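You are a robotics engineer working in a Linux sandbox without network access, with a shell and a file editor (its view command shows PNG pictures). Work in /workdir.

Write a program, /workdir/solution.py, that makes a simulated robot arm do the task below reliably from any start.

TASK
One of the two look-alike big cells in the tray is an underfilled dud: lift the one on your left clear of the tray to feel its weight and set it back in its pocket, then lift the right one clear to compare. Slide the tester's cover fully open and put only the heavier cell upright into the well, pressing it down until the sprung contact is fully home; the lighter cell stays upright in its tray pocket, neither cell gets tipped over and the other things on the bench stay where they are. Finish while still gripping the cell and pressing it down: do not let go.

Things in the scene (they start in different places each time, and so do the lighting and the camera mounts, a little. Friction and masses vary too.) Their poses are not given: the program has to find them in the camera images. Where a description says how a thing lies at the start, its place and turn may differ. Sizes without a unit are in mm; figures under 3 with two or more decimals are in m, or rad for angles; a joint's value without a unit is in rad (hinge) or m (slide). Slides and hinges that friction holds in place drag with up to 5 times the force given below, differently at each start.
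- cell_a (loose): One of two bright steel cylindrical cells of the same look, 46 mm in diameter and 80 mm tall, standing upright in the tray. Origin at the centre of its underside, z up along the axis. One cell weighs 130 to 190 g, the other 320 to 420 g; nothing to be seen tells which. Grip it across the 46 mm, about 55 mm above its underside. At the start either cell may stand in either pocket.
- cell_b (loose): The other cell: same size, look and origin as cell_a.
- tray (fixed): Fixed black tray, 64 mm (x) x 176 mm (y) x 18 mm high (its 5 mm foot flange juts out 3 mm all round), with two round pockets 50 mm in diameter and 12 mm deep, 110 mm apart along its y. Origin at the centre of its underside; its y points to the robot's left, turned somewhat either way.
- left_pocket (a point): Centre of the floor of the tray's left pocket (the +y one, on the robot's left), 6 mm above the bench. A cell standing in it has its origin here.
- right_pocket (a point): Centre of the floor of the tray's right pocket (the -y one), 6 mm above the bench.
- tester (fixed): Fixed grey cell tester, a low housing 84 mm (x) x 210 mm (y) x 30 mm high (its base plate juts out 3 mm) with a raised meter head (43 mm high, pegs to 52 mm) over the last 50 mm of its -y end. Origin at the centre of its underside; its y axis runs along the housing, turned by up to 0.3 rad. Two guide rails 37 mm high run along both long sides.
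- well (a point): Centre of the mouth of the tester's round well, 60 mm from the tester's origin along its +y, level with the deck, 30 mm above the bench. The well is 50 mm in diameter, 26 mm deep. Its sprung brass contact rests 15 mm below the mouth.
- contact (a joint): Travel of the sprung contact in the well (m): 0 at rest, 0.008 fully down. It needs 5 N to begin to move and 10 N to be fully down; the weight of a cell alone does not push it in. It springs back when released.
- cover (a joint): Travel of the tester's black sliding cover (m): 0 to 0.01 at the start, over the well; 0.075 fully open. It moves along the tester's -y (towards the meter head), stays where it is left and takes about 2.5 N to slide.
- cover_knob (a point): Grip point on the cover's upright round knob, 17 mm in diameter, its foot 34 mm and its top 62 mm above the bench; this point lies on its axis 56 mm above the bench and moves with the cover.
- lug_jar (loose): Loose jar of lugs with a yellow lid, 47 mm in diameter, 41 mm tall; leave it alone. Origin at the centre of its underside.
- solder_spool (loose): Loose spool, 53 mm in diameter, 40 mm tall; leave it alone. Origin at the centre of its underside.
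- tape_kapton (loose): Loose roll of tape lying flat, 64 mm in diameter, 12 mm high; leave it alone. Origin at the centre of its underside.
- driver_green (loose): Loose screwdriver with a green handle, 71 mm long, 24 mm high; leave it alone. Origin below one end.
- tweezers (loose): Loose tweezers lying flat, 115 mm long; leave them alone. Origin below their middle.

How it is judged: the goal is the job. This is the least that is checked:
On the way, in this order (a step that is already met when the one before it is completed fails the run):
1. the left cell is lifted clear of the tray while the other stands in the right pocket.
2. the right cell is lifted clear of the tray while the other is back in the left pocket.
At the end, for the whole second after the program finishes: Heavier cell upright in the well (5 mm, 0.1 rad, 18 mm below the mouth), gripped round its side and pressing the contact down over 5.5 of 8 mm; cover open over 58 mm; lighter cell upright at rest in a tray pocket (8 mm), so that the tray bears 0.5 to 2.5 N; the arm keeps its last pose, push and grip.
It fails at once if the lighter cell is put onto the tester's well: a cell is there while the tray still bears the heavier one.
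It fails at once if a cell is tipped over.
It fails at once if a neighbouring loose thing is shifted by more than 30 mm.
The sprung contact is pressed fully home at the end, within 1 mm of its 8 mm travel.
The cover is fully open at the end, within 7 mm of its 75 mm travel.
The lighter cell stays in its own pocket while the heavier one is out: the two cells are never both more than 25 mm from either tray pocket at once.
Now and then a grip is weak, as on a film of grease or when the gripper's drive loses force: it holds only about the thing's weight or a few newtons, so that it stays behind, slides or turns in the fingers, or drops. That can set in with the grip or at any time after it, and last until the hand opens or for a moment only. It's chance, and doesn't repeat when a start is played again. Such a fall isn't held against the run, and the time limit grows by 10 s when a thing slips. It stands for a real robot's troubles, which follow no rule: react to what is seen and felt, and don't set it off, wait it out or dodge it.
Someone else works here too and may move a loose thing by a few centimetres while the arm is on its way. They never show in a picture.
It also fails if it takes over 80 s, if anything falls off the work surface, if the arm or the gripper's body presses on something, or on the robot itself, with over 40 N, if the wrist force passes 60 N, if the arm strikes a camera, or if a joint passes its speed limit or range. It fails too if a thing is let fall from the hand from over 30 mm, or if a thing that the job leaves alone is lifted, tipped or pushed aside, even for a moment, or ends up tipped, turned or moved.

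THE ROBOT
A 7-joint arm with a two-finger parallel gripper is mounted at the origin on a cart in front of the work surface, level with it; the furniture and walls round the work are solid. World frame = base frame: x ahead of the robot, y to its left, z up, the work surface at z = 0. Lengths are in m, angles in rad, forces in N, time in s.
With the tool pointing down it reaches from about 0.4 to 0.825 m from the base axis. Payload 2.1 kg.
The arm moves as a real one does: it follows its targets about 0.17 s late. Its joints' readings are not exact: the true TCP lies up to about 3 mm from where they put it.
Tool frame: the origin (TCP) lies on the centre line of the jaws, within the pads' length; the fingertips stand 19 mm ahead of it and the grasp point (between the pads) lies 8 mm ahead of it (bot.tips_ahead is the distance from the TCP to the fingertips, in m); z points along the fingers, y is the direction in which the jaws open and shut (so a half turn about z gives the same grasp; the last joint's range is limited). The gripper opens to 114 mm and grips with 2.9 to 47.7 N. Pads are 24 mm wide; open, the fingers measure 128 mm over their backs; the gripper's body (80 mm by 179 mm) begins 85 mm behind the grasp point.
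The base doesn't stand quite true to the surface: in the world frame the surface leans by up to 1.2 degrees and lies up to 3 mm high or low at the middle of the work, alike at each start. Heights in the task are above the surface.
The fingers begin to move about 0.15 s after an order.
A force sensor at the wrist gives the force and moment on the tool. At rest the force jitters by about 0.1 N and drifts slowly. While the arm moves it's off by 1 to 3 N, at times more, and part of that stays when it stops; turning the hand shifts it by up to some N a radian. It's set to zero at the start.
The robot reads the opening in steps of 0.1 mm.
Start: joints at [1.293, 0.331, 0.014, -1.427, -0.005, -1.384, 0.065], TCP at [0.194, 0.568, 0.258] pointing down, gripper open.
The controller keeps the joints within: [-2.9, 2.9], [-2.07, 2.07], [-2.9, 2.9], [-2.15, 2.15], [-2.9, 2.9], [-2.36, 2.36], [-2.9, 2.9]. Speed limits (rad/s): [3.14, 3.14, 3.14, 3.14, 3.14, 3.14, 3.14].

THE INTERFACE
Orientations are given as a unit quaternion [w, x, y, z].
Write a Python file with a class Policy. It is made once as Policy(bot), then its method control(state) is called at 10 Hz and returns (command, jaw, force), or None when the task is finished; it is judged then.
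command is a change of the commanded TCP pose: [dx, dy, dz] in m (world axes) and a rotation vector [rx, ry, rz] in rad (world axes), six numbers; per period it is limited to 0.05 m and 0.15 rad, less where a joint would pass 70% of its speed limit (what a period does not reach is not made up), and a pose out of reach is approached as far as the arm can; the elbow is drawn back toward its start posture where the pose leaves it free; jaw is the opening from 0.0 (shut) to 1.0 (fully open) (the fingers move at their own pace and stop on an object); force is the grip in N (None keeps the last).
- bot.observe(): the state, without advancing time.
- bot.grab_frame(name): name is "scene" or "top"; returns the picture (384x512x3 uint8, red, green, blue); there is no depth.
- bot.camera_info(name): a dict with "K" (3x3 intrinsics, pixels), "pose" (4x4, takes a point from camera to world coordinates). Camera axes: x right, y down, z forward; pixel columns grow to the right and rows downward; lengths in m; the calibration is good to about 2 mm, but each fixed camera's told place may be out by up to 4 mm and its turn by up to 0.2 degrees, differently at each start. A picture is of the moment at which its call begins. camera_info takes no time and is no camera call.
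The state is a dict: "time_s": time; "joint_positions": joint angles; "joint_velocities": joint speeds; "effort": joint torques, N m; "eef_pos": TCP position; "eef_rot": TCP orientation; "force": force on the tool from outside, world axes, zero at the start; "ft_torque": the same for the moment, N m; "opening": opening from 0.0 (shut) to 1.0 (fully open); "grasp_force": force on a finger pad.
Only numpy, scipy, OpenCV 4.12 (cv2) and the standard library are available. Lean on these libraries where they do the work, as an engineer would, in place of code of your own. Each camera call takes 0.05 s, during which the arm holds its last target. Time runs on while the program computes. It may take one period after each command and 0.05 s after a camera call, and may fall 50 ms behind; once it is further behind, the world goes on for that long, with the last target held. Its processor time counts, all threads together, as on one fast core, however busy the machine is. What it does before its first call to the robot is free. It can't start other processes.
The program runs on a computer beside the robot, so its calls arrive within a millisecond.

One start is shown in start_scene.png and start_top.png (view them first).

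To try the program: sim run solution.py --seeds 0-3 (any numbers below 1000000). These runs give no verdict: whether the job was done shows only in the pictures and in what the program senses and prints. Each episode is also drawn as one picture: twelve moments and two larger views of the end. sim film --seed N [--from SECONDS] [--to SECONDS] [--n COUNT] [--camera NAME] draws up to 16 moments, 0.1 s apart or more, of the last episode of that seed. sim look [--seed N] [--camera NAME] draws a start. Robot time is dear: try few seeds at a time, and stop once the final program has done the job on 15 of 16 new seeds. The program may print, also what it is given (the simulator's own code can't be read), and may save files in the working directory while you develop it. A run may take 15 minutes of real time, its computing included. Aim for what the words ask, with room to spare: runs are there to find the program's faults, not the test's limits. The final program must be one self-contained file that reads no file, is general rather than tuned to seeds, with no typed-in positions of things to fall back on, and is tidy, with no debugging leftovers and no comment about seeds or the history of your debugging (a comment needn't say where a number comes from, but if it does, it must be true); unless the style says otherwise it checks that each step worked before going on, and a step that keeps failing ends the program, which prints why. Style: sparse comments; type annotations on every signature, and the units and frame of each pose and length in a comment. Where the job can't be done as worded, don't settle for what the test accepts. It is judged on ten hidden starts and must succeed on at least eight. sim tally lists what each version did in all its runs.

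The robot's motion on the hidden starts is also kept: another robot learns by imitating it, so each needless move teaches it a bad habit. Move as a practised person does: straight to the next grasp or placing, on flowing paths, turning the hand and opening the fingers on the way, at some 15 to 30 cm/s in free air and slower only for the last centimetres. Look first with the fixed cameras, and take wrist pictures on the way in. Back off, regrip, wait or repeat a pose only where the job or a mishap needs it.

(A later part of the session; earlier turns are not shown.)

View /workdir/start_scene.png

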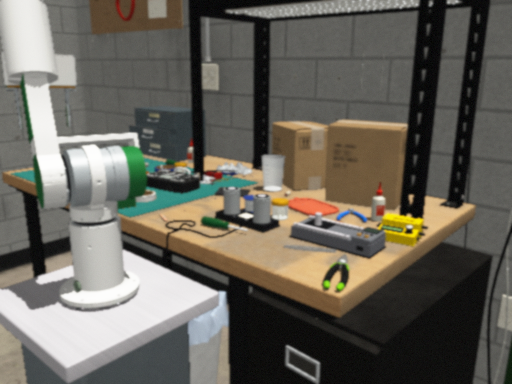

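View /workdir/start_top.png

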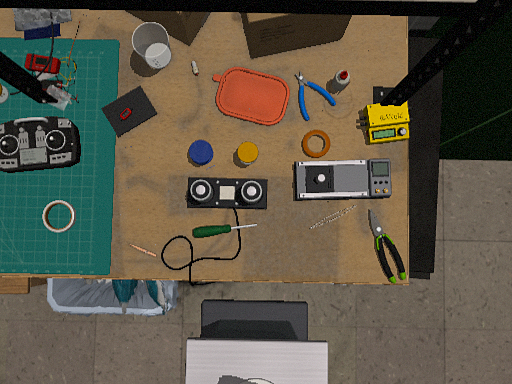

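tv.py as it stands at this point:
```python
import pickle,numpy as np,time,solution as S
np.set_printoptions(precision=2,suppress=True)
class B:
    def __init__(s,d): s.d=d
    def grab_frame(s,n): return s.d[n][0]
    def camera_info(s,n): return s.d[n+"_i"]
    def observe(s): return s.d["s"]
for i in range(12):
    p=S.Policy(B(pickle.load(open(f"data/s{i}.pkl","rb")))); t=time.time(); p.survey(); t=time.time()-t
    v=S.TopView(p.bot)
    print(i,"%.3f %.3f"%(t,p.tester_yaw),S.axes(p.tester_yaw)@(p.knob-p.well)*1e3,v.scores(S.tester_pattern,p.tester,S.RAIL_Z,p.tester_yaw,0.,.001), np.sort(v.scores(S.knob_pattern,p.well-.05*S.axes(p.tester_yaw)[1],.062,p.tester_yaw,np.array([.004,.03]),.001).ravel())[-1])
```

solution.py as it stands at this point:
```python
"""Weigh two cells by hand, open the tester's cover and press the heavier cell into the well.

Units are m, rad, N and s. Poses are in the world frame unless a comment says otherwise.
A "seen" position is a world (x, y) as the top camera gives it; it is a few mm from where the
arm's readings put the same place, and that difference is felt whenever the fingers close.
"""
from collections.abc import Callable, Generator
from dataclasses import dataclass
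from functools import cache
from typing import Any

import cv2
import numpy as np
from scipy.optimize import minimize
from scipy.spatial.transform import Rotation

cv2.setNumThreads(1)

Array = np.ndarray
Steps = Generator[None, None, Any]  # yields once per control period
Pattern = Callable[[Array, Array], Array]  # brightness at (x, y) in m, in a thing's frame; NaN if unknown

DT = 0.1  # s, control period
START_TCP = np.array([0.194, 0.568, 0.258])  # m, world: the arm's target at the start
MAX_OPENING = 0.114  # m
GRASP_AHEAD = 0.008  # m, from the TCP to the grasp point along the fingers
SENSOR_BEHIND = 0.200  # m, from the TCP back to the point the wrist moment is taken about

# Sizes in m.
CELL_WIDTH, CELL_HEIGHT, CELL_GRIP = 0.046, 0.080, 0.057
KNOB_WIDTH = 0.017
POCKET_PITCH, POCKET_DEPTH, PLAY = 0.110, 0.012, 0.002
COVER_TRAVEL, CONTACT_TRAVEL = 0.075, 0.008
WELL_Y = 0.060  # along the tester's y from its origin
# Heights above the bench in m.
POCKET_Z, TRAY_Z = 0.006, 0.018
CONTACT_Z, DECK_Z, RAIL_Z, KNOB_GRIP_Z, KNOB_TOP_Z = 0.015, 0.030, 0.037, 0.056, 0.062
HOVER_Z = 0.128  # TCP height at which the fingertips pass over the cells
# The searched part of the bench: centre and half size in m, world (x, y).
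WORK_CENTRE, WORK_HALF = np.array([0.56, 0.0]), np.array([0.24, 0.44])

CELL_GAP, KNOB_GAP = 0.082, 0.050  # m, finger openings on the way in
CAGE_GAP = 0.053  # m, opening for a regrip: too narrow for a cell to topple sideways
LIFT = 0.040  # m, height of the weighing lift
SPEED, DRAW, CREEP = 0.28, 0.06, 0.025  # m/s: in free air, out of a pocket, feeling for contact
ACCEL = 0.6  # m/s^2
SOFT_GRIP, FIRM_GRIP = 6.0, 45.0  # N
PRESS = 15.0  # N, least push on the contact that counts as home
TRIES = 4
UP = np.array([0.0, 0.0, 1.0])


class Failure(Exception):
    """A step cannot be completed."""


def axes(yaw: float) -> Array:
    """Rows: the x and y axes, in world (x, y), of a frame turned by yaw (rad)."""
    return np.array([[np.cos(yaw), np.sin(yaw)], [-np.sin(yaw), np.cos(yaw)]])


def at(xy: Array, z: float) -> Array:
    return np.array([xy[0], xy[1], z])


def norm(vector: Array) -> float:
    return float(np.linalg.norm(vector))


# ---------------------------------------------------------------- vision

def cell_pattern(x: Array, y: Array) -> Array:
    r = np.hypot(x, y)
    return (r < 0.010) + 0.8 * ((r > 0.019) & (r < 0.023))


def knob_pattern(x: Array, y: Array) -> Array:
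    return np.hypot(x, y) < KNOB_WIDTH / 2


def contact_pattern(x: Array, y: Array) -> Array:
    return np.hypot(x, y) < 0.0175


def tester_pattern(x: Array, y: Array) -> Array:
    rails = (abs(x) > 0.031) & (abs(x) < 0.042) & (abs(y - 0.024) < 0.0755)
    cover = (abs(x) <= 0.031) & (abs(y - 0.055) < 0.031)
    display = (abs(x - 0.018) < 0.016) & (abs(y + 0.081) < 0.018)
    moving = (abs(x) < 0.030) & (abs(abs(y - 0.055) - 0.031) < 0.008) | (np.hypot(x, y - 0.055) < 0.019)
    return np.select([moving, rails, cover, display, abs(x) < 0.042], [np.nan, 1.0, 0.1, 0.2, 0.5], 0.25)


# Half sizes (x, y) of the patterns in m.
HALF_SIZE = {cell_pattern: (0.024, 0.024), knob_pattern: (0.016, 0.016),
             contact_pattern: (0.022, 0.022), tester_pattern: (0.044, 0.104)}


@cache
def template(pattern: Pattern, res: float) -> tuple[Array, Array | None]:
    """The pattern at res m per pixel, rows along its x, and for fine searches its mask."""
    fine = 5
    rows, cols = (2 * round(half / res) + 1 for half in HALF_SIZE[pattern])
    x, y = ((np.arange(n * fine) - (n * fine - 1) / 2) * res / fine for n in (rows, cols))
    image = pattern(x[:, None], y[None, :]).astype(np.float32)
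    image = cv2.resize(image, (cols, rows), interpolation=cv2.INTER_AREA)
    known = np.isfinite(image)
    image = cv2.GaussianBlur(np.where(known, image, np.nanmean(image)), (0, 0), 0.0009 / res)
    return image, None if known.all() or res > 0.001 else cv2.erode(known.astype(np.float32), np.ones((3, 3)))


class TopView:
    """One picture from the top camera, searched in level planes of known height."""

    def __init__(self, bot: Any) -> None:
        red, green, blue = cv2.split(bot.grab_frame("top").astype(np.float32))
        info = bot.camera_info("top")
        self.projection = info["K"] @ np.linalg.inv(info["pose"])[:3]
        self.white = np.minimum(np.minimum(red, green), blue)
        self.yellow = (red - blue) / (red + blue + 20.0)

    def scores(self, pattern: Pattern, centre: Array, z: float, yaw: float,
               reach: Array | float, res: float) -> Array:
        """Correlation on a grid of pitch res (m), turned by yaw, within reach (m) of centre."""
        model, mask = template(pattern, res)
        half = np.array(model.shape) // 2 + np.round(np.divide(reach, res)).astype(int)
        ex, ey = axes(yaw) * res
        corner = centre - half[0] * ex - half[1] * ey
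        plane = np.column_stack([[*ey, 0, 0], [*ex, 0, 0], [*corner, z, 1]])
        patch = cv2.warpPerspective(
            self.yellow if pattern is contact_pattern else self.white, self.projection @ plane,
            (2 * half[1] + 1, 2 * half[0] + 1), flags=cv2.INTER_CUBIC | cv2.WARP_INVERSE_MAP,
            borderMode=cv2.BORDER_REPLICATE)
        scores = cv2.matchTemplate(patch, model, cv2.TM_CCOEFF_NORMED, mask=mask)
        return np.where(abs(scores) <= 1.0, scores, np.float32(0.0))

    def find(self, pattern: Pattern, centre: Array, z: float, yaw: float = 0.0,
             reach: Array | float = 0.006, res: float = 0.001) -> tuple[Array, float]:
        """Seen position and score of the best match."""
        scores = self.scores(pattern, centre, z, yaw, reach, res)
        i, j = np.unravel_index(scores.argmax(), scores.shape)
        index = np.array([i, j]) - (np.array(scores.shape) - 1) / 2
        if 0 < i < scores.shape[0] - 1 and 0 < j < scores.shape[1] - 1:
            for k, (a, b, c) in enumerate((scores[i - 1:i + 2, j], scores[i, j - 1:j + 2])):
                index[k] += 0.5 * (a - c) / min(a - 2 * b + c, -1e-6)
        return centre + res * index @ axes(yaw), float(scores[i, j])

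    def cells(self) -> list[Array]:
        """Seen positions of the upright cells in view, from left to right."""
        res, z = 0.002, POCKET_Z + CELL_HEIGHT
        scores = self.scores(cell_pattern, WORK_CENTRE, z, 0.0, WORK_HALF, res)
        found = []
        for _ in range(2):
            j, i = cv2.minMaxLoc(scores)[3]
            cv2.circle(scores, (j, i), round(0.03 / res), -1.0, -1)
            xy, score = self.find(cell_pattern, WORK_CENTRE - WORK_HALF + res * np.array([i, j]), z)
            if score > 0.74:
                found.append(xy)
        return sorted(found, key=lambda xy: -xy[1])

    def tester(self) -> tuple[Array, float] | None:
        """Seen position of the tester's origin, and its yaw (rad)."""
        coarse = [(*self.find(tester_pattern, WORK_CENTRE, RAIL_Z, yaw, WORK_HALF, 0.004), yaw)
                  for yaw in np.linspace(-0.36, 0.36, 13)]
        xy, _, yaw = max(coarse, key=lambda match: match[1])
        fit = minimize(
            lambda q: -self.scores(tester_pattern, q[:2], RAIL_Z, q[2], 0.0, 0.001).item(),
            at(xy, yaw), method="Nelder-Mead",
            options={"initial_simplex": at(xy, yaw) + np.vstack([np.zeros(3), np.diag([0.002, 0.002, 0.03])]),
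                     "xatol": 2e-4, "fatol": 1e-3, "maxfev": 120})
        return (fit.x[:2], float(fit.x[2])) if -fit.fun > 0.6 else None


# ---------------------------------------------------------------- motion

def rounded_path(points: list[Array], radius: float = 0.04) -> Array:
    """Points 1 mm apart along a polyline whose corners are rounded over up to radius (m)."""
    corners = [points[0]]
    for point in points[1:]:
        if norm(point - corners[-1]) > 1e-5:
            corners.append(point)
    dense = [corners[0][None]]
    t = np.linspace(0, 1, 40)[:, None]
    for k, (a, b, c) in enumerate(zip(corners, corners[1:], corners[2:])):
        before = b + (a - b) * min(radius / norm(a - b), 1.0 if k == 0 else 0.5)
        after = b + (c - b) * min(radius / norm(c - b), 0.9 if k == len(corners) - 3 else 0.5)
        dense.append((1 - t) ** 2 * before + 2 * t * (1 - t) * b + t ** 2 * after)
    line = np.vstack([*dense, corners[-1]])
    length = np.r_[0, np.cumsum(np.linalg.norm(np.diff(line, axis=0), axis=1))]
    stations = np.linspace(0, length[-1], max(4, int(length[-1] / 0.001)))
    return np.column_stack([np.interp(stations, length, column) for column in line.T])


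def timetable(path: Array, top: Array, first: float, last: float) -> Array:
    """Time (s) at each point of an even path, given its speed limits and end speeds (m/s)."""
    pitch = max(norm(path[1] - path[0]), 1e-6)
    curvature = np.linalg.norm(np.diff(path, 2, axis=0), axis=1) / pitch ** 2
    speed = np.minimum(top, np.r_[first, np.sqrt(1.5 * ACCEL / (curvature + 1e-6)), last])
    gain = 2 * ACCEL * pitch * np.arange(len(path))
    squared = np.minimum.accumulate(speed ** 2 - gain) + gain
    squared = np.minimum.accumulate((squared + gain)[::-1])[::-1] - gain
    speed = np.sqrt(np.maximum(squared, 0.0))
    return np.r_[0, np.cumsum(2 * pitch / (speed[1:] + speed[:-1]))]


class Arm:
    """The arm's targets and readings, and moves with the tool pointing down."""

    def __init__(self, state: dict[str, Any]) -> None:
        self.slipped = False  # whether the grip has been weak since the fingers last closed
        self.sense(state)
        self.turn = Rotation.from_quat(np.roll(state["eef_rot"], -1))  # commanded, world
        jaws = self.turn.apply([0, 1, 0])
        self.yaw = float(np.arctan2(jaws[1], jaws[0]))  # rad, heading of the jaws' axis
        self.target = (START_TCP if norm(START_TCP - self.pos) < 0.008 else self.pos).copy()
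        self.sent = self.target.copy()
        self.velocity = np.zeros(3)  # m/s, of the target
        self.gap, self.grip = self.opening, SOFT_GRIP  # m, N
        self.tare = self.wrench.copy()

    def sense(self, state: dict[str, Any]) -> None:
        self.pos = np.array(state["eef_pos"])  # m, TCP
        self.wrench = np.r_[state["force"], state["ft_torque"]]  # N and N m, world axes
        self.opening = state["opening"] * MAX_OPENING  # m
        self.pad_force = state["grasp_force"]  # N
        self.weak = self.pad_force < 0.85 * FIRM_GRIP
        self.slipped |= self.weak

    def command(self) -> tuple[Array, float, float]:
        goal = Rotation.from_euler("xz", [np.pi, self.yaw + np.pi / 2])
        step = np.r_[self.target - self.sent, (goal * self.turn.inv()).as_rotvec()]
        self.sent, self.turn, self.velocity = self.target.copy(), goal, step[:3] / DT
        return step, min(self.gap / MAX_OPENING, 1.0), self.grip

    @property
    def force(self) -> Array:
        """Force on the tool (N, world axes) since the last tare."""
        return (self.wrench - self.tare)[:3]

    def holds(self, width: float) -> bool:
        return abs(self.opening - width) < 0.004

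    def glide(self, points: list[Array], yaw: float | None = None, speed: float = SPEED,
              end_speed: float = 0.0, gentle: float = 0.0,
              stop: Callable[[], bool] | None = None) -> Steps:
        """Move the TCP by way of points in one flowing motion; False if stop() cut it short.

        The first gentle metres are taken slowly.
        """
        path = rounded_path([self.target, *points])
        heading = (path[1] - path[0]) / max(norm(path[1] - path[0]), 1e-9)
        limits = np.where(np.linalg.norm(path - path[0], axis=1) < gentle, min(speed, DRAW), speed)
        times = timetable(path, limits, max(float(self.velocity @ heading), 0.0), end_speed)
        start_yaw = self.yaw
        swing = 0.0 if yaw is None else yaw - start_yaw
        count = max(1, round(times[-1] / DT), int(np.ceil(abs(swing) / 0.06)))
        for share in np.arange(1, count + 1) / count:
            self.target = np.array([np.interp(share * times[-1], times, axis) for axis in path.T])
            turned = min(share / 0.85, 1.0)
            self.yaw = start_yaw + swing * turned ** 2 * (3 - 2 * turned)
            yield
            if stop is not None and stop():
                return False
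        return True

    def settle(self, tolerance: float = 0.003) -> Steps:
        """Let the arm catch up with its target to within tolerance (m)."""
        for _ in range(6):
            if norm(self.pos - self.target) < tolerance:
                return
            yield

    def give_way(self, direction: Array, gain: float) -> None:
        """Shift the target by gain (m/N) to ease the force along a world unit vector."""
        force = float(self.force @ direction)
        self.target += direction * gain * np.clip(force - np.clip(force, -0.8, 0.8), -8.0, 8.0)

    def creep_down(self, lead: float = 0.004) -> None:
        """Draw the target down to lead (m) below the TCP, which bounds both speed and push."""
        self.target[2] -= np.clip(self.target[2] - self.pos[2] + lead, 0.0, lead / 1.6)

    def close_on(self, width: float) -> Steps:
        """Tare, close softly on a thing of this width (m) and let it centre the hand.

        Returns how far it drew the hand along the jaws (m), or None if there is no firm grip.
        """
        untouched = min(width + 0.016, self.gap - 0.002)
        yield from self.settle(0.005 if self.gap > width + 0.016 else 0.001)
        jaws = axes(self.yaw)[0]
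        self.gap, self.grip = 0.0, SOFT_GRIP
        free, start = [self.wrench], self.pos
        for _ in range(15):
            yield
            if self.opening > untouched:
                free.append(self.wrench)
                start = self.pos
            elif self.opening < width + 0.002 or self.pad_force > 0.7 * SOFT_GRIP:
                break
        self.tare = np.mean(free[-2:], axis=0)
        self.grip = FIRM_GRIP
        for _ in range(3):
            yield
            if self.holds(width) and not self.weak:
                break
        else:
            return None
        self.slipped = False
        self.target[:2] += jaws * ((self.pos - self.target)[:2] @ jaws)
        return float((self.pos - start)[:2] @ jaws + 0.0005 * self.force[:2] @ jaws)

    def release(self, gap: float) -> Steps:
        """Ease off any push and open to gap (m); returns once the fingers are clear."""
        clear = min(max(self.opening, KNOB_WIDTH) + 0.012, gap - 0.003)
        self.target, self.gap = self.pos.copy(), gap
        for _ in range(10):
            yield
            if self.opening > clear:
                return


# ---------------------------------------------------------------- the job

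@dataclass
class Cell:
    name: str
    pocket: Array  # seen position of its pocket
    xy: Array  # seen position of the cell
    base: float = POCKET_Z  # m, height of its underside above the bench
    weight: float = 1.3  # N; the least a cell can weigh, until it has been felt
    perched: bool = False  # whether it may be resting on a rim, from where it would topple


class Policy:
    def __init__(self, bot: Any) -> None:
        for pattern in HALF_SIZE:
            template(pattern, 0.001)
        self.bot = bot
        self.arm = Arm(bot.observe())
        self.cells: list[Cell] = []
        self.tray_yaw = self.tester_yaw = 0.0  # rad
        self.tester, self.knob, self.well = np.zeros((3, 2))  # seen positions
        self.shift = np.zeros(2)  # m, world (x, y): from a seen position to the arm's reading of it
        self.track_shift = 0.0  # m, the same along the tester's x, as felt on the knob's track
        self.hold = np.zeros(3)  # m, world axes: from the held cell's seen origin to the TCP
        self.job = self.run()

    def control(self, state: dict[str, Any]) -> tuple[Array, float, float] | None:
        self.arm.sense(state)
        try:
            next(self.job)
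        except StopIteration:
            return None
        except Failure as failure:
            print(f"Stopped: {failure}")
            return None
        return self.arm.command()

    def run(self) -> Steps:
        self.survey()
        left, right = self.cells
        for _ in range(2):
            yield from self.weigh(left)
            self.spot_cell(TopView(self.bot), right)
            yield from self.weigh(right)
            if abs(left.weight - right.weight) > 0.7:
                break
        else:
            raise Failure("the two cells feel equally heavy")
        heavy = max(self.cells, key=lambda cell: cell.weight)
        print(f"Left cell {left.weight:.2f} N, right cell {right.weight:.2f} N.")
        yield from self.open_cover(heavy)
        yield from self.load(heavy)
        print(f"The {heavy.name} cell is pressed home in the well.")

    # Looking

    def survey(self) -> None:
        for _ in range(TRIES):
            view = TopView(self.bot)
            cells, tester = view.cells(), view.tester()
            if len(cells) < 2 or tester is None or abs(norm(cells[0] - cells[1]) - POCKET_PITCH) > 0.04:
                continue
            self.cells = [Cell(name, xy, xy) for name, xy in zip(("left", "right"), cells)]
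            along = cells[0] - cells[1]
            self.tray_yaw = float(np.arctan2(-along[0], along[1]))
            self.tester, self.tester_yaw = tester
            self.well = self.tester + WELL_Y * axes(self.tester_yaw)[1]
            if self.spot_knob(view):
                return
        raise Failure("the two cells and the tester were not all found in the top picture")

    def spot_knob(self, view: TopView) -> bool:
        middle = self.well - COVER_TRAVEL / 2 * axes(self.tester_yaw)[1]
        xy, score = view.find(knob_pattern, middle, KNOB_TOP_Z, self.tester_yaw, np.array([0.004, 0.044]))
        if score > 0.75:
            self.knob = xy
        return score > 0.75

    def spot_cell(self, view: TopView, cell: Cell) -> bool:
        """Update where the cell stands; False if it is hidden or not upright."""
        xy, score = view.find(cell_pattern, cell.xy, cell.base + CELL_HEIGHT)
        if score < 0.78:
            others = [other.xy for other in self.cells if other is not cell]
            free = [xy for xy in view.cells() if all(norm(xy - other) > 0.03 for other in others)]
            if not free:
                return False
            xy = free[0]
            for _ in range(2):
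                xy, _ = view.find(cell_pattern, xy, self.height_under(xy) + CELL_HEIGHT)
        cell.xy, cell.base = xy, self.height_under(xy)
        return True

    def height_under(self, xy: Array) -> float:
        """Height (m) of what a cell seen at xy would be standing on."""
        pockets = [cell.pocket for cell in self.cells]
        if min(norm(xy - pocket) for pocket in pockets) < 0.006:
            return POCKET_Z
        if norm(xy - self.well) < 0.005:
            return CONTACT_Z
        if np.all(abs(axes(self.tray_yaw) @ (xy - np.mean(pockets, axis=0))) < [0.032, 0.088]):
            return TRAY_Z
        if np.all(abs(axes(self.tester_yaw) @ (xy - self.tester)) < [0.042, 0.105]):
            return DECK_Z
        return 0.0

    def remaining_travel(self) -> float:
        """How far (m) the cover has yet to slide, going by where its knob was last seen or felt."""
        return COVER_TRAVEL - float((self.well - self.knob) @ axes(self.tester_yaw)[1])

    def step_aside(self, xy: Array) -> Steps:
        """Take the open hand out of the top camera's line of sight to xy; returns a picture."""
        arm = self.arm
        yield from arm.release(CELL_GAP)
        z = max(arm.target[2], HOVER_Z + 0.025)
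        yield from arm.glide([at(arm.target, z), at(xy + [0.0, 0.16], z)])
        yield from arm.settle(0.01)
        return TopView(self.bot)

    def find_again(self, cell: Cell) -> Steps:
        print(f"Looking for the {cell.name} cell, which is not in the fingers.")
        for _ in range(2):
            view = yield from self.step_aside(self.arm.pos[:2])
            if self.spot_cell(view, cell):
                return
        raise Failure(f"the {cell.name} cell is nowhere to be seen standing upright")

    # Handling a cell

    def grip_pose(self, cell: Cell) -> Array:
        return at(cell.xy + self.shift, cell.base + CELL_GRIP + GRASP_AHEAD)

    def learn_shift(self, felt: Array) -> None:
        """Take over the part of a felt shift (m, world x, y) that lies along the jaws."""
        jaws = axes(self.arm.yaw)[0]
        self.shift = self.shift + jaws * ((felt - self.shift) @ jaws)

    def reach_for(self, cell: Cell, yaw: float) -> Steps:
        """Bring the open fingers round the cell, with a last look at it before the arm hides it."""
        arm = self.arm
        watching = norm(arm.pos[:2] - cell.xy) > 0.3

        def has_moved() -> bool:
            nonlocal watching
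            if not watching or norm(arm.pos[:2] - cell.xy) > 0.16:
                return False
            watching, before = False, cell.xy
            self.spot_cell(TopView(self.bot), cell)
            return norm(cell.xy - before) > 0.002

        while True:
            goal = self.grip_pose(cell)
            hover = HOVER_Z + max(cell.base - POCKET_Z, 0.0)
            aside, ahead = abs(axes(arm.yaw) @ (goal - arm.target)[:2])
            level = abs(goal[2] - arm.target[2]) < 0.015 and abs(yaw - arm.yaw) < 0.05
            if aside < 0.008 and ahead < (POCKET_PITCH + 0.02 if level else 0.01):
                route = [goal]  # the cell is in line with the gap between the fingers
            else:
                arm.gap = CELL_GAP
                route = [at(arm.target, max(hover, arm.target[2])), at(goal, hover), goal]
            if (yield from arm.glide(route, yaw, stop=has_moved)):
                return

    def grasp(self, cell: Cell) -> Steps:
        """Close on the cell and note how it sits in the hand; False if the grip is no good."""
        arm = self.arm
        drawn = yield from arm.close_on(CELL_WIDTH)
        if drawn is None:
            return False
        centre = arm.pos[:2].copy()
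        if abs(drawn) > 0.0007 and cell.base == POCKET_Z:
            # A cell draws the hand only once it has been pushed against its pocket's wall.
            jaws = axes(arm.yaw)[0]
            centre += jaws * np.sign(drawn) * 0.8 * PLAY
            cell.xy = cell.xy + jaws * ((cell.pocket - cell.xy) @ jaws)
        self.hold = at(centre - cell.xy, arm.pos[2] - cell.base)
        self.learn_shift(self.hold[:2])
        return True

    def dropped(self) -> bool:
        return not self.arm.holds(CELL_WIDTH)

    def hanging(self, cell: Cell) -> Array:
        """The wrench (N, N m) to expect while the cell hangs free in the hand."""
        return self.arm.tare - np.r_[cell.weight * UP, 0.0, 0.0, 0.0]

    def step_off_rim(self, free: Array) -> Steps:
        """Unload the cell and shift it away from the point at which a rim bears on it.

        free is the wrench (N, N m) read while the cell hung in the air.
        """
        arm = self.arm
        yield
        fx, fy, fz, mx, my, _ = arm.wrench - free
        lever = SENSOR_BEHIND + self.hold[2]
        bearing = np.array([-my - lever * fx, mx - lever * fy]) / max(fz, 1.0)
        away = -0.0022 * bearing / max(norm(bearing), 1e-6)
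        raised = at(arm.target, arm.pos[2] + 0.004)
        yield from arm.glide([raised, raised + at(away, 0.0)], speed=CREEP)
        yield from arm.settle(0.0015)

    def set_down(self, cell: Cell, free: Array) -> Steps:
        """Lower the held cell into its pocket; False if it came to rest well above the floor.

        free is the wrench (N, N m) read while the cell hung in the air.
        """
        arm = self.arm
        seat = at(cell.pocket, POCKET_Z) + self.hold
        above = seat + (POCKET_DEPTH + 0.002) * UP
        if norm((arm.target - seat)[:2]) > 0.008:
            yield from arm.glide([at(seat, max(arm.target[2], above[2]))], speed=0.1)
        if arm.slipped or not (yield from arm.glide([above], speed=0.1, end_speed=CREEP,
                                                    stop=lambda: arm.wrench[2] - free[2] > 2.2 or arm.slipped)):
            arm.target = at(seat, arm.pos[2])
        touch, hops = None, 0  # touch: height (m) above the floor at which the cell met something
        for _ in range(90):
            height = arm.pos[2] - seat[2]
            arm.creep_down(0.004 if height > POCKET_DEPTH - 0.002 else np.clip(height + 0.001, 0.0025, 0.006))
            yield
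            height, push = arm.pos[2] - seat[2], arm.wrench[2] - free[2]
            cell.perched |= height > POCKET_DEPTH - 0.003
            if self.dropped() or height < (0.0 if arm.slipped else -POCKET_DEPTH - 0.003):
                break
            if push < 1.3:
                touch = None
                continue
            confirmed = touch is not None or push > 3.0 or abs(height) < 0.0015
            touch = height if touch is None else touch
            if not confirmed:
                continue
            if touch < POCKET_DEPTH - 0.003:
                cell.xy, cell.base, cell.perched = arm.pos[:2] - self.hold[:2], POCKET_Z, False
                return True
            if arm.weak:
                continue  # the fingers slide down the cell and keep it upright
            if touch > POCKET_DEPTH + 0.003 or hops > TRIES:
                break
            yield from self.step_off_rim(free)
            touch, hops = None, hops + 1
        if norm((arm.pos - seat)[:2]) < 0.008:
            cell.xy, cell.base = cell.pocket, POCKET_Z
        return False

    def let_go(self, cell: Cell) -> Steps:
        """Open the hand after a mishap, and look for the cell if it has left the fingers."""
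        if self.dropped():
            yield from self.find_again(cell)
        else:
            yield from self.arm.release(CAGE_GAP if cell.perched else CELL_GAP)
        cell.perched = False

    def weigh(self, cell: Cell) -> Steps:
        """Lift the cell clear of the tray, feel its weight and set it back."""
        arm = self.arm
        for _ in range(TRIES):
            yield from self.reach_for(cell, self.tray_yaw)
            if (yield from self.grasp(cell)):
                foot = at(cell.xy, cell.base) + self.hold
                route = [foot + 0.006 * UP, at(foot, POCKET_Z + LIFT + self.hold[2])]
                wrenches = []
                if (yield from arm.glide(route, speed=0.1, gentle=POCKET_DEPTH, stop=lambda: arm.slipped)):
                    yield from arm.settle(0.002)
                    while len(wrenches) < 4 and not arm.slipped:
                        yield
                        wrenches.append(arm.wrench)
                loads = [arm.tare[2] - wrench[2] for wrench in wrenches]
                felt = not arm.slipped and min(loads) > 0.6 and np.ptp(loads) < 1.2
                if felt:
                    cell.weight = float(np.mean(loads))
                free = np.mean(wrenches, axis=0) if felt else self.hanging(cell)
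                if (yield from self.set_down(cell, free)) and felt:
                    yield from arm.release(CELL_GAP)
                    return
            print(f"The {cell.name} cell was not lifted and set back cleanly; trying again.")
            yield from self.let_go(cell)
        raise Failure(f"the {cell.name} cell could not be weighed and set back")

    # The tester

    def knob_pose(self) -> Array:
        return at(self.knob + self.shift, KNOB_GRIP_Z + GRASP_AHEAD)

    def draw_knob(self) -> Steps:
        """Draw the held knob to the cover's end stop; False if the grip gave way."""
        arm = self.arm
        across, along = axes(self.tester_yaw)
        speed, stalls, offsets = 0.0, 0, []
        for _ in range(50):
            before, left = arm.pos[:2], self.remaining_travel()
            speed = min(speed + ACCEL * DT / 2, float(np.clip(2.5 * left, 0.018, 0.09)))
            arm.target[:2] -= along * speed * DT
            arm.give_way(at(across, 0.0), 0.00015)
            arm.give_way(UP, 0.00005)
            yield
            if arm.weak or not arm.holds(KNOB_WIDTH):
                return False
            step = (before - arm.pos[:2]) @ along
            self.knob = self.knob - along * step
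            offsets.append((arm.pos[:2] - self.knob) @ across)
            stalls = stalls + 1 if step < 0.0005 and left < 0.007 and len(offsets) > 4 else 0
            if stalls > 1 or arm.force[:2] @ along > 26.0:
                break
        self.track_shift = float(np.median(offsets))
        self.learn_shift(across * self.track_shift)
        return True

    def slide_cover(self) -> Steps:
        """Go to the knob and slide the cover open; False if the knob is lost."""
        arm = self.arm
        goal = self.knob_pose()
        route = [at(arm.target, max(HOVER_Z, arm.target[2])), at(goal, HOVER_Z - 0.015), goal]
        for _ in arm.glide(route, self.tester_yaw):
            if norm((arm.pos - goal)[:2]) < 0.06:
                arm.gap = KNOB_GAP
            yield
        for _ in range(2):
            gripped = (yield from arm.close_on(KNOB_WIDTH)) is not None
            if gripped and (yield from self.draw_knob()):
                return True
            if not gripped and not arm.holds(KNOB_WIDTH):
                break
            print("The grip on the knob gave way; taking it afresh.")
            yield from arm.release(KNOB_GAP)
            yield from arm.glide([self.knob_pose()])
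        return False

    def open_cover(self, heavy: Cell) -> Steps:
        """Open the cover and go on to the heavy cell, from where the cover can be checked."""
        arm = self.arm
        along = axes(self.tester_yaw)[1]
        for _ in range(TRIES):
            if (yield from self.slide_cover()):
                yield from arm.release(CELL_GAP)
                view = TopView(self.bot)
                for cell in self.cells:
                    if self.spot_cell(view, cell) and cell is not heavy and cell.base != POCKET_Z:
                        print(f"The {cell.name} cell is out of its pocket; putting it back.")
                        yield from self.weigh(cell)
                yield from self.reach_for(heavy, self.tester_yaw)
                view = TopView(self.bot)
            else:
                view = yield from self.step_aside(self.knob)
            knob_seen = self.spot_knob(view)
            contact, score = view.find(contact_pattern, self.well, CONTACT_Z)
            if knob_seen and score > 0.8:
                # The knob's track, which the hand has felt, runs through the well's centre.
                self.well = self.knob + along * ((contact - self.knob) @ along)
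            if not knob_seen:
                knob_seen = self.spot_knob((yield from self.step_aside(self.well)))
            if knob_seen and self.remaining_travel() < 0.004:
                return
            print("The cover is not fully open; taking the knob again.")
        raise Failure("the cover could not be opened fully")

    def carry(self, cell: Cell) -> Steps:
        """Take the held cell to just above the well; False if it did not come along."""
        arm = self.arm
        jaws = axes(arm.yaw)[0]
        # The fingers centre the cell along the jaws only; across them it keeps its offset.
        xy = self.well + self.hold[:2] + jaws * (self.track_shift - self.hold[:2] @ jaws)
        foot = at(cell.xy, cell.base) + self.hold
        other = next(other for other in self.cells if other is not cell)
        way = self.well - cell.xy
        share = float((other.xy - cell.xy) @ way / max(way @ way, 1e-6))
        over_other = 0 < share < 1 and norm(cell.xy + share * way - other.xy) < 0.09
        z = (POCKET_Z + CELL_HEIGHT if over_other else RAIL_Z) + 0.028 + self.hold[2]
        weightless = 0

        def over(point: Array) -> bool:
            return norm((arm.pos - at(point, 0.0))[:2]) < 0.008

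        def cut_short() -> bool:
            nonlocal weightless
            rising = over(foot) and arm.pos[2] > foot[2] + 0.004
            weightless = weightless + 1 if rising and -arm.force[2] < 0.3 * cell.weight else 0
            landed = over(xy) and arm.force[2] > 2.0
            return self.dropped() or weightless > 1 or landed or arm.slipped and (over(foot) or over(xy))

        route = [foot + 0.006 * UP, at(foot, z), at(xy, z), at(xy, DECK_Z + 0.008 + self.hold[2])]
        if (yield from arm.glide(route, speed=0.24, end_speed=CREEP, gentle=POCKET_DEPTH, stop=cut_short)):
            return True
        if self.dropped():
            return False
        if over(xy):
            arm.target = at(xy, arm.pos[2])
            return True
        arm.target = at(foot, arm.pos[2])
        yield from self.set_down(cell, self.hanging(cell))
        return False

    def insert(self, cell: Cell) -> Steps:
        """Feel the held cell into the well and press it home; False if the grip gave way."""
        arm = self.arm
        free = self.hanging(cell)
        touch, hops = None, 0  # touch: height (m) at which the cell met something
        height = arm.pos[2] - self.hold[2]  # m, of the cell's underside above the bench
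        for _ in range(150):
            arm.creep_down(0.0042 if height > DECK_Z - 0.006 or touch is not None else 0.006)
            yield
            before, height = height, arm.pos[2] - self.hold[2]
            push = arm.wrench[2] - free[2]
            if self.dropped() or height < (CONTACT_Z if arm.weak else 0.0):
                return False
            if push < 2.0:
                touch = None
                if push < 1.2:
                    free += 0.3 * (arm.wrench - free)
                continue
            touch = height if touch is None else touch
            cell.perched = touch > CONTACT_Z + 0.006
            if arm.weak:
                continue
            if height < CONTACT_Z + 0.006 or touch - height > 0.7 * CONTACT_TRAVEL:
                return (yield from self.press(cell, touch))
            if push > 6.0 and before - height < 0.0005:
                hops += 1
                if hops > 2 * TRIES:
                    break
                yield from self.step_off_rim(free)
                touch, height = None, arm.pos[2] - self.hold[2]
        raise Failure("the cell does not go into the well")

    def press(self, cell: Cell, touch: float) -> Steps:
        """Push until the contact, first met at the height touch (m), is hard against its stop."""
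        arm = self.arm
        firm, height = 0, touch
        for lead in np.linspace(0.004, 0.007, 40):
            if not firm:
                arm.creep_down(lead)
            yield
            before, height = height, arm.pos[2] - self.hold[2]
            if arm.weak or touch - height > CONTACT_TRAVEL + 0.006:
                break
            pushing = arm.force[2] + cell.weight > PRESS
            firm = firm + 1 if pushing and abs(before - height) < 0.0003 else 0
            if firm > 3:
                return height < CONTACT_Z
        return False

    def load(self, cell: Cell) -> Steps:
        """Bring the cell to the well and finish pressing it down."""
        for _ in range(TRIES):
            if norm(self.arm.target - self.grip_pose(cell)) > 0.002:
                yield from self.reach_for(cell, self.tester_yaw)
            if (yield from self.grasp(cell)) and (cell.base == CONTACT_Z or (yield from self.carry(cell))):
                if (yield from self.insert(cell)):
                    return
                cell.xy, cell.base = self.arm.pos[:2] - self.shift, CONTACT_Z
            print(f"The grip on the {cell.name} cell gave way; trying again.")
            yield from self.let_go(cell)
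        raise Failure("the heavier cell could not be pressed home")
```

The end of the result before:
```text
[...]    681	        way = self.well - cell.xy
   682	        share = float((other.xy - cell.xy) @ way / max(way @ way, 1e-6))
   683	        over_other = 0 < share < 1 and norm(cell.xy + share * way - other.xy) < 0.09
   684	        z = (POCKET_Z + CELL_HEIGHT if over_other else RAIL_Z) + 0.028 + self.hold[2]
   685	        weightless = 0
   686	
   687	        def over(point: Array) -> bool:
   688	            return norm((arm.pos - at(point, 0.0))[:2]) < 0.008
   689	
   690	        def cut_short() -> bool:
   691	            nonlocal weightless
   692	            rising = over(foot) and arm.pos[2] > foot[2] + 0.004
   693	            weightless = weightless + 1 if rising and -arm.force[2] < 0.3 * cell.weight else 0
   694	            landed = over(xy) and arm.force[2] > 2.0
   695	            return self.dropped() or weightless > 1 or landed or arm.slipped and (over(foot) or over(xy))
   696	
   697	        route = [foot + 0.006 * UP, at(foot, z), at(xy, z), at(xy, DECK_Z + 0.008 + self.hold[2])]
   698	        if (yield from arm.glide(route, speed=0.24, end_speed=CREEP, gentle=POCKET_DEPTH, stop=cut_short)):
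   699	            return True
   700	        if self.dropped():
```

```bash
cd /workdir; cat > st.py <<'E'
import pickle,glob,numpy as np,cv2,solution as S,sys
np.set_printoptions(precision=2,suppress=True)
class B:
    def __init__(s,p): s.p=p
    def grab_frame(s,n): return s.p[2]
    def camera_info(s,n): return s.p[3]
for n in sys.argv[1:]:
    log,pics=pickle.load(open(f"logs/{n}.pkl","rb")); pics=[p for p in pics if p[0]=="top"]; c=log[2]["cells"]; o=[]
    for p in pics:
        v=S.TopView(B(p)); m=v.scores(S.cell_pattern,S.WORK_CENTRE,.086,0,S.WORK_HALF,.002)
        for q in c:
            i,j=((q-S.WORK_CENTRE+S.WORK_HALF)/.002).astype(int); cv2.circle(m,(int(j),int(i)),8,-1,-1)
        o.append("%.2f %.2f (%.2f)"%(*[v.find(S.cell_pattern,q,.086)[1] for q in c],m.max()))
    l=log[-1]; a=l["yaw"]
    k=v.find(S.knob_pattern,l["knob"],.062); w,ws=v.find(S.contact_pattern,l["well"],.015)
    d=cv2.absdiff(pics[0][2],pics[2][2]).max(2)>50; d=cv2.erode(d.astype(np.uint8),np.ones((3,3)))
    print(n," | ".join(o),"knob %.2f brass %.2f"%(k[1],ws),"well-model",S.axes(a)@(w-log[2]["well"])*1e3)
E
python3 st.py 1 2 3 4 5 6 9 100 101 102 103 104 105 106 107
python3 - <<'E'
import pickle,cv2,numpy as np
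R=[]
for s in (100,101,102,103,104,105,106,107):
    log,p=pickle.load(open(f"/workdir/logs/{s}.pkl","rb")); p=[q for q in p if q[0]=="top"]
    R.append(np.hstack([q[2][90:290,110:430] for q in (p[0],p[-2],p[-1])]))
cv2.imwrite("/workdir/T.png",np.vstack([np.hstack(R[i:i+2]) for i in range(0,8,2)])[...,::-1])
E
```

View /workdir/T.png

```text
1 0.95 0.95 (0.62) | 0.95 0.96 (0.62) | 0.16 0.96 (0.62) | 0.95 0.95 (0.48) | 0.93 0.21 (0.62) | 0.17 0.95 (0.62) knob 0.97 brass 0.99 well-model [0.02 0.8 ]
2 0.96 0.96 (0.60) | 0.92 0.95 (0.60) | 0.18 0.94 (0.60) | 0.94 0.96 (0.51) | 0.10 0.09 (0.59) knob 0.97 brass 0.98 well-model [ 0.12 -0.74]
3 0.94 0.95 (0.59) | 0.94 0.95 (0.59) | 0.05 0.95 (0.59) | 0.93 0.95 (0.48) | 0.68 -0.05 (0.57) knob 0.97 brass 0.98 well-model [-0.02  0.75]
4 0.95 0.95 (0.57) | 0.95 0.95 (0.58) | 0.22 0.95 (0.58) | 0.95 0.94 (0.47) | 0.08 0.07 (0.57) knob 0.98 brass 0.98 well-model [0.15 0.36]
5 0.94 0.92 (0.59) | 0.94 0.92 (0.59) | 0.10 0.92 (0.59) | 0.94 0.92 (0.47) | 0.28 0.20 (0.60) | 0.06 0.92 (0.58) knob 0.96 brass 0.99 well-model [0.41 0.05]
6 0.95 0.95 (0.57) | 0.95 0.95 (0.57) | 0.20 0.95 (0.56) | 0.95 0.95 (0.49) | 0.94 0.21 (0.57) | 0.15 0.95 (0.57) knob 0.98 brass 0.98 well-model [-0.28  0.51]
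9 0.96 0.96 (0.62) | 0.95 0.96 (0.62) | 0.02 0.96 (0.62) | 0.94 0.95 (0.51) | 0.94 0.19 (0.62) | 0.15 0.95 (0.61) knob 0.98 brass 0.98 well-model [-0.31  0.58]
100 0.96 0.96 (0.57) | 0.96 0.96 (0.57) | 0.33 0.96 (0.57) | 0.95 0.95 (0.50) | 0.95 0.22 (0.57) | 0.22 0.95 (0.58) knob 0.97 brass 0.98 well-model [-0.05 -0.49]
101 0.95 0.94 (0.61) | 0.94 0.94 (0.61) | 0.26 0.94 (0.62) | 0.94 0.94 (0.48) | 0.10 0.12 (0.62) knob 0.98 brass 0.99 well-model [0.24 0.46]
102 0.95 0.96 (0.62) | 0.95 0.96 (0.62) | 0.27 0.96 (0.62) | 0.95 0.95 (0.51) | 0.29 0.03 (0.62) knob 0.97 brass 0.98 well-model [-0.03 -0.02]
103 0.96 0.95 (0.61) | 0.96 0.95 (0.61) | 0.11 0.95 (0.61) | 0.95 0.95 (0.49) | 0.83 0.18 (0.61) | 0.18 0.95 (0.61) knob 0.98 brass 0.99 well-model [ 0.4  -0.47]
104 0.96 0.96 (0.62) | 0.96 0.96 (0.63) | 0.19 0.96 (0.63) | 0.95 0.96 (0.47) | 0.91 0.25 (0.62) | 0.21 0.96 (0.61) knob 0.97 brass 0.98 well-model [-0.17  0.47]
105 0.94 0.95 (0.59) | 0.94 0.95 (0.58) | 0.12 0.95 (0.59) | 0.94 0.94 (0.49) | 0.94 0.08 (0.58) knob 0.97 brass 0.99 well-model [-0.02 -0.25]
106 0.93 0.94 (0.64) | 0.93 0.94 (0.64) | 0.26 0.94 (0.64) | 0.93 0.93 (0.50) | 0.90 0.18 (0.64) | 0.24 0.92 (0.64) knob 0.94 brass 0.98 well-model [ 0.52 -0.31]
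107 0.95 0.95 (0.61) | 0.95 0.95 (0.60) | 0.11 0.95 (0.61) | 0.94 0.94 (0.51) | 0.21 0.22 (0.61) knob 0.98 brass 0.99 well-model [-0.01  0.5 ]
```

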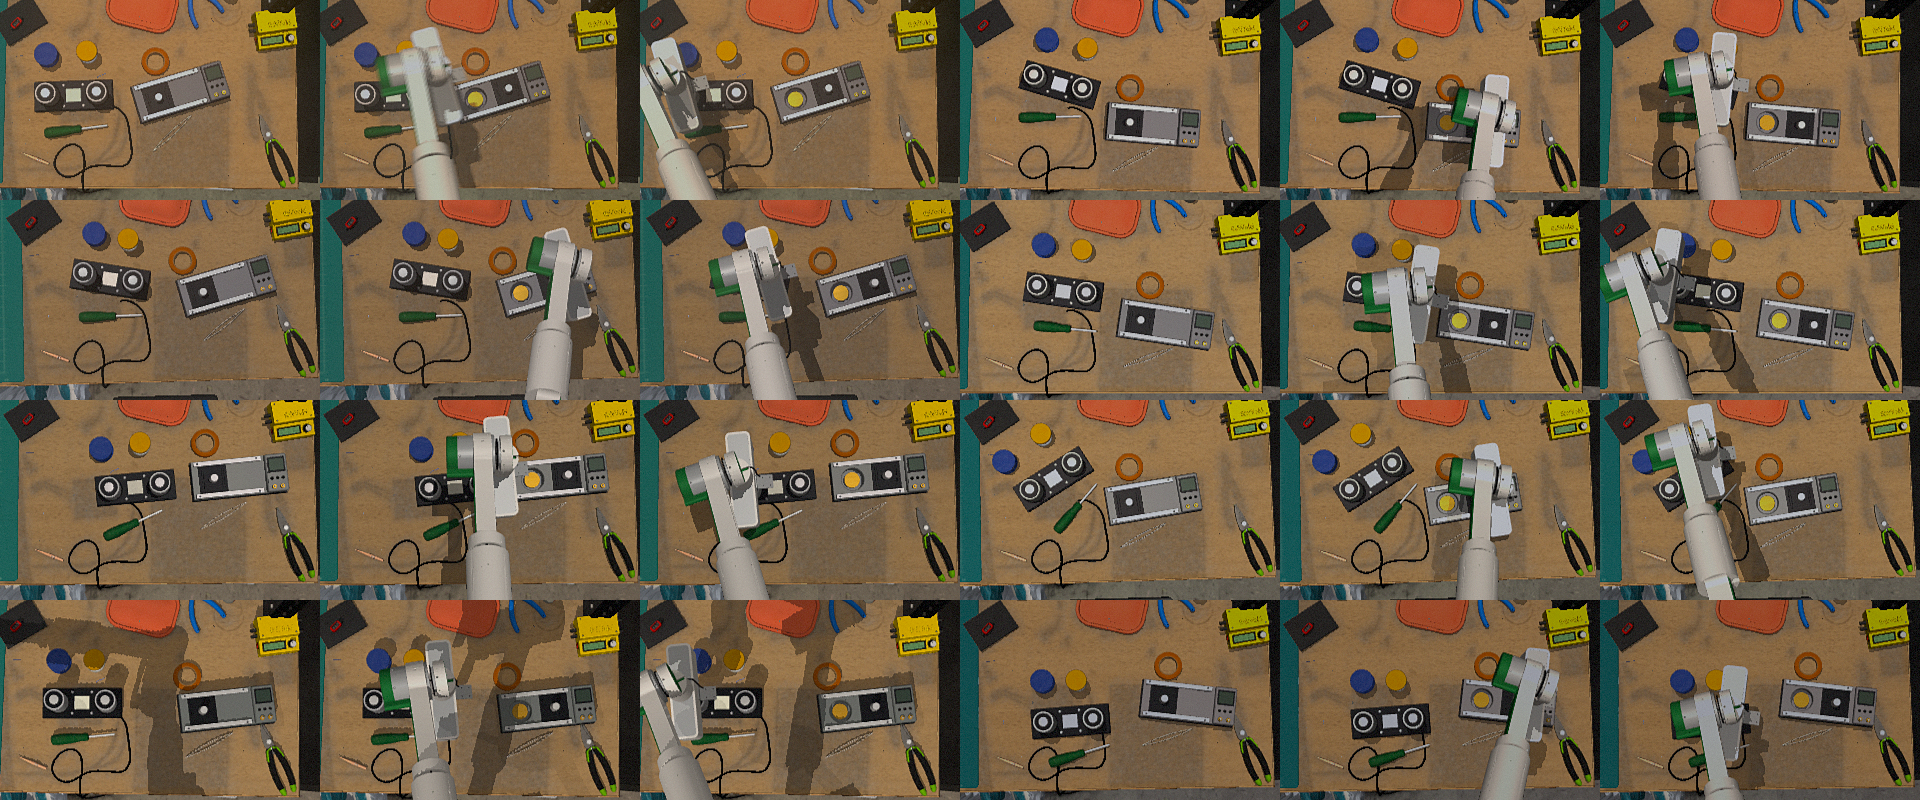

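```bash
cd /workdir; cat > sh.py <<'E'
import pickle,numpy as np,cv2,solution as S,time
rng=np.random.default_rng(0)
class B:
    def __init__(s,im,i,st): s.im,s.i,s.st=im,i,st
    def grab_frame(s,n): return s.im
    def camera_info(s,n): return s.i
    def observe(s): return s.st
D=[pickle.load(open(f"logs/{n}.pkl","rb"))[1][0] for n in (1,2,3,4,5,6,7,8,9,100,101,102,103,104,105,106,107)]
Y,X=np.mgrid[:384,:512]; E=[];bad=0;SC=[]
for _,st,im,info in D:
    r=S.Policy(B(im,info,st)); r.survey(); P=S.TopView(r.bot).projection
    for k in range(9):
        c=[r.cells[k%2].xy,r.knob,r.tester][k%3]; u=P@np.r_[c,.05,1]; u=u[:2]/u[2]+rng.normal(0,5,2); a=rng.uniform(0,6.28)
        d=(X-u[0])*np.cos(a)+(Y-u[1])*np.sin(a); m=(d>0)&(d<rng.uniform(12,90))
        im2=np.clip(im*np.where(m,rng.uniform(.4,.6),1)[...,None]+rng.normal(0,1,im.shape),0,255).astype(np.uint8)
        p=S.Policy(B(im2,info,st))
        try: p.survey()
        except S.Failure:
            bad+=1; v=S.TopView(p.bot); print("fail",k%3,len(v.cells()),v.tester() is not None); continue
        E.append([max(S.norm(p.cells[i].xy-r.cells[i].xy) for i in(0,1))*1e3,S.norm(p.knob-r.knob)*1e3,S.norm(p.well-r.well)*1e3,abs(p.tester_yaw-r.tester_yaw)*1e3])
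print(bad,len(E),np.percentile(E,[50,90,100],axis=0).round(2))
E
time python3 sh.py
```

```text
fail 1 2 False
fail 0 1 True
fail 2 2 False
fail 1 2 False
fail 1 2 False
fail 2 2 False
fail 0 1 True
fail 2 2 False
fail 2 2 False
fail 0 2 False
fail 1 2 False
fail 2 2 False
fail 2 2 False
fail 0 2 False
fail 1 2 False
fail 2 2 False
fail 1 0 True
fail 2 2 False
fail 0 2 False
fail 2 2 False
fail 2 2 False
fail 0 2 False
fail 0 2 False
fail 2 2 True
fail 0 1 True
fail 1 2 False
fail 1 1 False
fail 2 2 False
fail 0 1 True
fail 2 2 False
fail 0 1 True
fail 2 2 False
32 121 [[0.01 0.02 0.67 0.83]
 [0.18 0.64 6.37 2.72]
 [0.34 1.46 9.57 6.33]]

real	1m3.690s
user	1m3.877s
sys	0m0.392s
```

```bash
cd /workdir; cp solution.py sol_prev.py; cat > e7.py <<'E'
exec(open("ed.py").read())
a=s.index("def cell_pattern"); b=s.index("# Half sizes")
s=s[:a]+'''def cell_pattern(x: Array, y: Array) -> Array:
    r = np.hypot(x, y)
    return np.select([r < 0.010, r < 0.019, r < 0.023], [1.0, 0.15, 0.85], 0.15)


def knob_pattern(x: Array, y: Array) -> Array:
    return np.where(np.hypot(x, y) < KNOB_WIDTH / 2, 1.0, 0.15)


def contact_pattern(x: Array, y: Array) -> Array:
    return np.where(np.hypot(x, y) < 0.0175, 1.0, 0.0)


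def tester_pattern(x: Array, y: Array) -> Array:
    housing = (abs(x) < 0.042) & (abs(y) < 0.105)
    rails = housing & (abs(x) > 0.031) & (abs(y - 0.024) < 0.0755)
    cover = (abs(x) <= 0.031) & (abs(y - 0.055) < 0.031)
    display = (abs(x - 0.018) < 0.016) & (abs(y + 0.081) < 0.018)
    moving = (abs(x) < 0.030) & (abs(abs(y - 0.055) - 0.031) < 0.010) | (np.hypot(x, y - 0.055) < 0.020)
    return np.select([moving, rails, cover, display, housing], [np.nan, 1.0, 0.15, 0.25, 0.55], 0.25)


'''+s[b:]
a=s.index("@cache"); b=s.index("class TopView")
s=s[:a]+'''def relief(image: Array, res: float) -> Array:
    """Local contrast of an image (white = 1, res m per pixel), which shadows barely change."""
    image = np.log(image + 0.08)
    return image - cv2.GaussianBlur(image, (0, 0), 0.004 / res)


@cache
def template(pattern: Pattern, res: float) -> tuple[Array, Array | None]:
    """The pattern at res m per pixel, rows along its x, and for fine searches its mask."""
    fine, margin = 5, round(0.012 / res)
    rows, cols = (2 * (round(half / res) + margin) + 1 for half in HALF_SIZE[pattern])
    x, y = ((np.arange(n * fine) - (n * fine - 1) / 2) * res / fine for n in (rows, cols))
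    image = pattern(x[:, None], y[None, :]).astype(np.float32)
    image = cv2.resize(image, (cols, rows), interpolation=cv2.INTER_AREA)
    known = np.isfinite(image)
    image = cv2.GaussianBlur(np.nan_to_num(image, nan=0.3), (0, 0), 0.0009 / res)
    if pattern is not contact_pattern:
        image = relief(image, res)
    inner = np.s_[margin:-margin, margin:-margin]
    mask = None if known.all() or res > 0.001 else known[inner].astype(np.float32)
    return np.where(known, image, 0.0)[inner].astype(np.float32), mask


'''+s[b:]
rep("self.white = np.minimum(np.minimum(red, green), blue)","self.white = relief(np.minimum(np.minimum(red, green), blue) / 190.0, PIXEL)")
rep("CELL_GAP, KNOB_GAP = 0.082","PIXEL = 0.0022  # m, about what a pixel of the top camera spans on the bench\n\nCELL_GAP, KNOB_GAP = 0.082")
s=s.replace("np.array([0.24, 0.44])\n\nPIXEL","np.array([0.24, 0.44])\nPIXEL")
rep("self.find(tester_pattern, WORK_CENTRE, RAIL_Z, yaw, WORK_HALF, 0.004), yaw)\n                  for yaw in np.linspace(-0.36, 0.36, 13)]","self.find(tester_pattern, WORK_CENTRE, RAIL_Z, yaw, WORK_HALF, 0.003), yaw)\n                  for yaw in np.linspace(-0.36, 0.36, 19)]")
rep("""            watching, before = False, cell.xy
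            self.spot_cell(TopView(self.bot), cell)
            return norm(cell.xy - before) > 0.002
""","""            watching, before = False, cell.xy
            self.spot_cell(TopView(self.bot), cell)
            if norm(cell.xy - before) > 0.002:
                return True
            cell.xy = before  # the earlier picture had no arm near the cell
            return False
""")
rep("""        if arm.slipped or not (yield from arm.glide([above], speed=0.1, end_speed=CREEP,
                                                    stop=lambda: arm.wrench[2] - free[2] > 2.2 or arm.slipped)):
""","""
        def hindered() -> bool:
            return arm.slipped or arm.wrench[2] - free[2] > 2.2

        if arm.slipped or not (yield from arm.glide([above], speed=0.1, end_speed=CREEP, stop=hindered)):
""")
open("solution.py","w").write(s)
E
python3 e7.py; python3 st.py 1 2 3 4 5 6 9 100 101 102 103 104 105 106 107; python3 tv.py; python3 sh.py
```

```text
1 0.89 0.89 (0.30) | 0.89 0.90 (0.29) | 0.19 0.89 (0.29) | 0.88 0.87 (0.43) | 0.86 0.22 (0.41) | 0.19 0.87 (0.41) knob 0.71 brass 0.99 well-model [0.02 0.8 ]
2 0.92 0.90 (0.37) | 0.88 0.90 (0.35) | 0.22 0.87 (0.36) | 0.89 0.89 (0.36) | 0.20 0.16 (0.37) knob 0.80 brass 0.98 well-model [ 0.12 -0.74]
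3 0.85 0.86 (0.32) | 0.85 0.85 (0.31) | 0.11 0.86 (0.30) | 0.82 0.85 (0.44) | 0.54 0.04 (0.51) knob 0.82 brass 0.98 well-model [-0.02  0.75]
4 0.88 0.89 (0.32) | 0.88 0.89 (0.36) | 0.17 0.88 (0.32) | 0.88 0.87 (0.41) | 0.33 0.13 (0.44) knob 0.82 brass 0.98 well-model [0.15 0.36]
5 0.89 0.86 (0.30) | 0.89 0.85 (0.29) | 0.09 0.85 (0.29) | 0.89 0.84 (0.28) | 0.49 0.14 (0.35) | 0.16 0.84 (0.34) knob 0.81 brass 0.99 well-model [0.41 0.05]
6 0.91 0.92 (0.34) | 0.92 0.92 (0.33) | 0.12 0.92 (0.32) | 0.91 0.90 (0.48) | 0.89 0.16 (0.47) | 0.13 0.89 (0.49) knob 0.83 brass 0.98 well-model [-0.28  0.51]
9 0.89 0.90 (0.31) | 0.89 0.90 (0.32) | 0.10 0.90 (0.31) | 0.88 0.90 (0.41) | 0.88 0.21 (0.41) | 0.19 0.90 (0.41) knob 0.77 brass 0.98 well-model [-0.31  0.58]
100 0.90 0.89 (0.33) | 0.90 0.90 (0.31) | 0.11 0.89 (0.32) | 0.89 0.89 (0.36) | 0.89 0.16 (0.31) | 0.09 0.88 (0.32) knob 0.84 brass 0.98 well-model [-0.05 -0.49]
101 0.89 0.89 (0.30) | 0.87 0.90 (0.32) | 0.15 0.90 (0.30) | 0.88 0.89 (0.38) | 0.16 0.09 (0.38) knob 0.85 brass 0.99 well-model [0.24 0.46]
102 0.90 0.90 (0.32) | 0.89 0.91 (0.32) | 0.19 0.91 (0.32) | 0.90 0.88 (0.32) | 0.14 0.14 (0.35) knob 0.79 brass 0.98 well-model [-0.03 -0.02]
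103 0.89 0.87 (0.29) | 0.89 0.86 (0.31) | 0.24 0.87 (0.32) | 0.88 0.87 (0.30) | 0.74 0.14 (0.32) | 0.22 0.88 (0.31) knob 0.85 brass 0.99 well-model [ 0.4  -0.47]
104 0.88 0.89 (0.29) | 0.88 0.89 (0.31) | 0.15 0.88 (0.29) | 0.88 0.90 (0.40) | 0.84 0.27 (0.45) | 0.16 0.89 (0.50) knob 0.73 brass 0.98 well-model [-0.17  0.47]
105 0.88 0.87 (0.31) | 0.87 0.88 (0.32) | 0.19 0.87 (0.31) | 0.87 0.86 (0.42) | 0.86 0.13 (0.38) knob 0.79 brass 0.99 well-model [-0.02 -0.25]
106 0.87 0.88 (0.36) | 0.87 0.89 (0.34) | 0.19 0.88 (0.35) | 0.87 0.88 (0.37) | 0.84 0.15 (0.34) | 0.18 0.87 (0.36) knob 0.64 brass 0.98 well-model [ 0.52 -0.31]
107 0.88 0.91 (0.29) | 0.89 0.90 (0.32) | 0.13 0.90 (0.30) | 0.87 0.89 (0.42) | 0.09 0.11 (0.41) knob 0.79 brass 0.99 well-model [-0.01  0.5 ]
0 0.202 0.284 [-0.44 -7.51] [[0.63]] 0.25879878
Traceback (most recent call last):
  File "/workdir/tv.py", line 9, in <module>
    p=S.Policy(B(pickle.load(open(f"data/s{i}.pkl","rb")))); t=time.time(); p.survey(); t=time.time()-t
                                                                            ~~~~~~~~^^
  File "/workdir/solution.py", line 401, in survey
    raise Failure("the two cells and the tester were not all found in the top picture")
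solution.Failure: the two cells and the tester were not all found in the top picture
Traceback (most recent call last):
  File "/workdir/sh.py", line 11, in <module>
    r=S.Policy(B(im,info,st)); r.survey(); P=S.TopView(r.bot).projection
                               ~~~~~~~~^^
  File "/workdir/solution.py", line 401, in survey
    raise Failure("the two cells and the tester were not all found in the top picture")
solution.Failure: the two cells and the tester were not all found in the top picture
```

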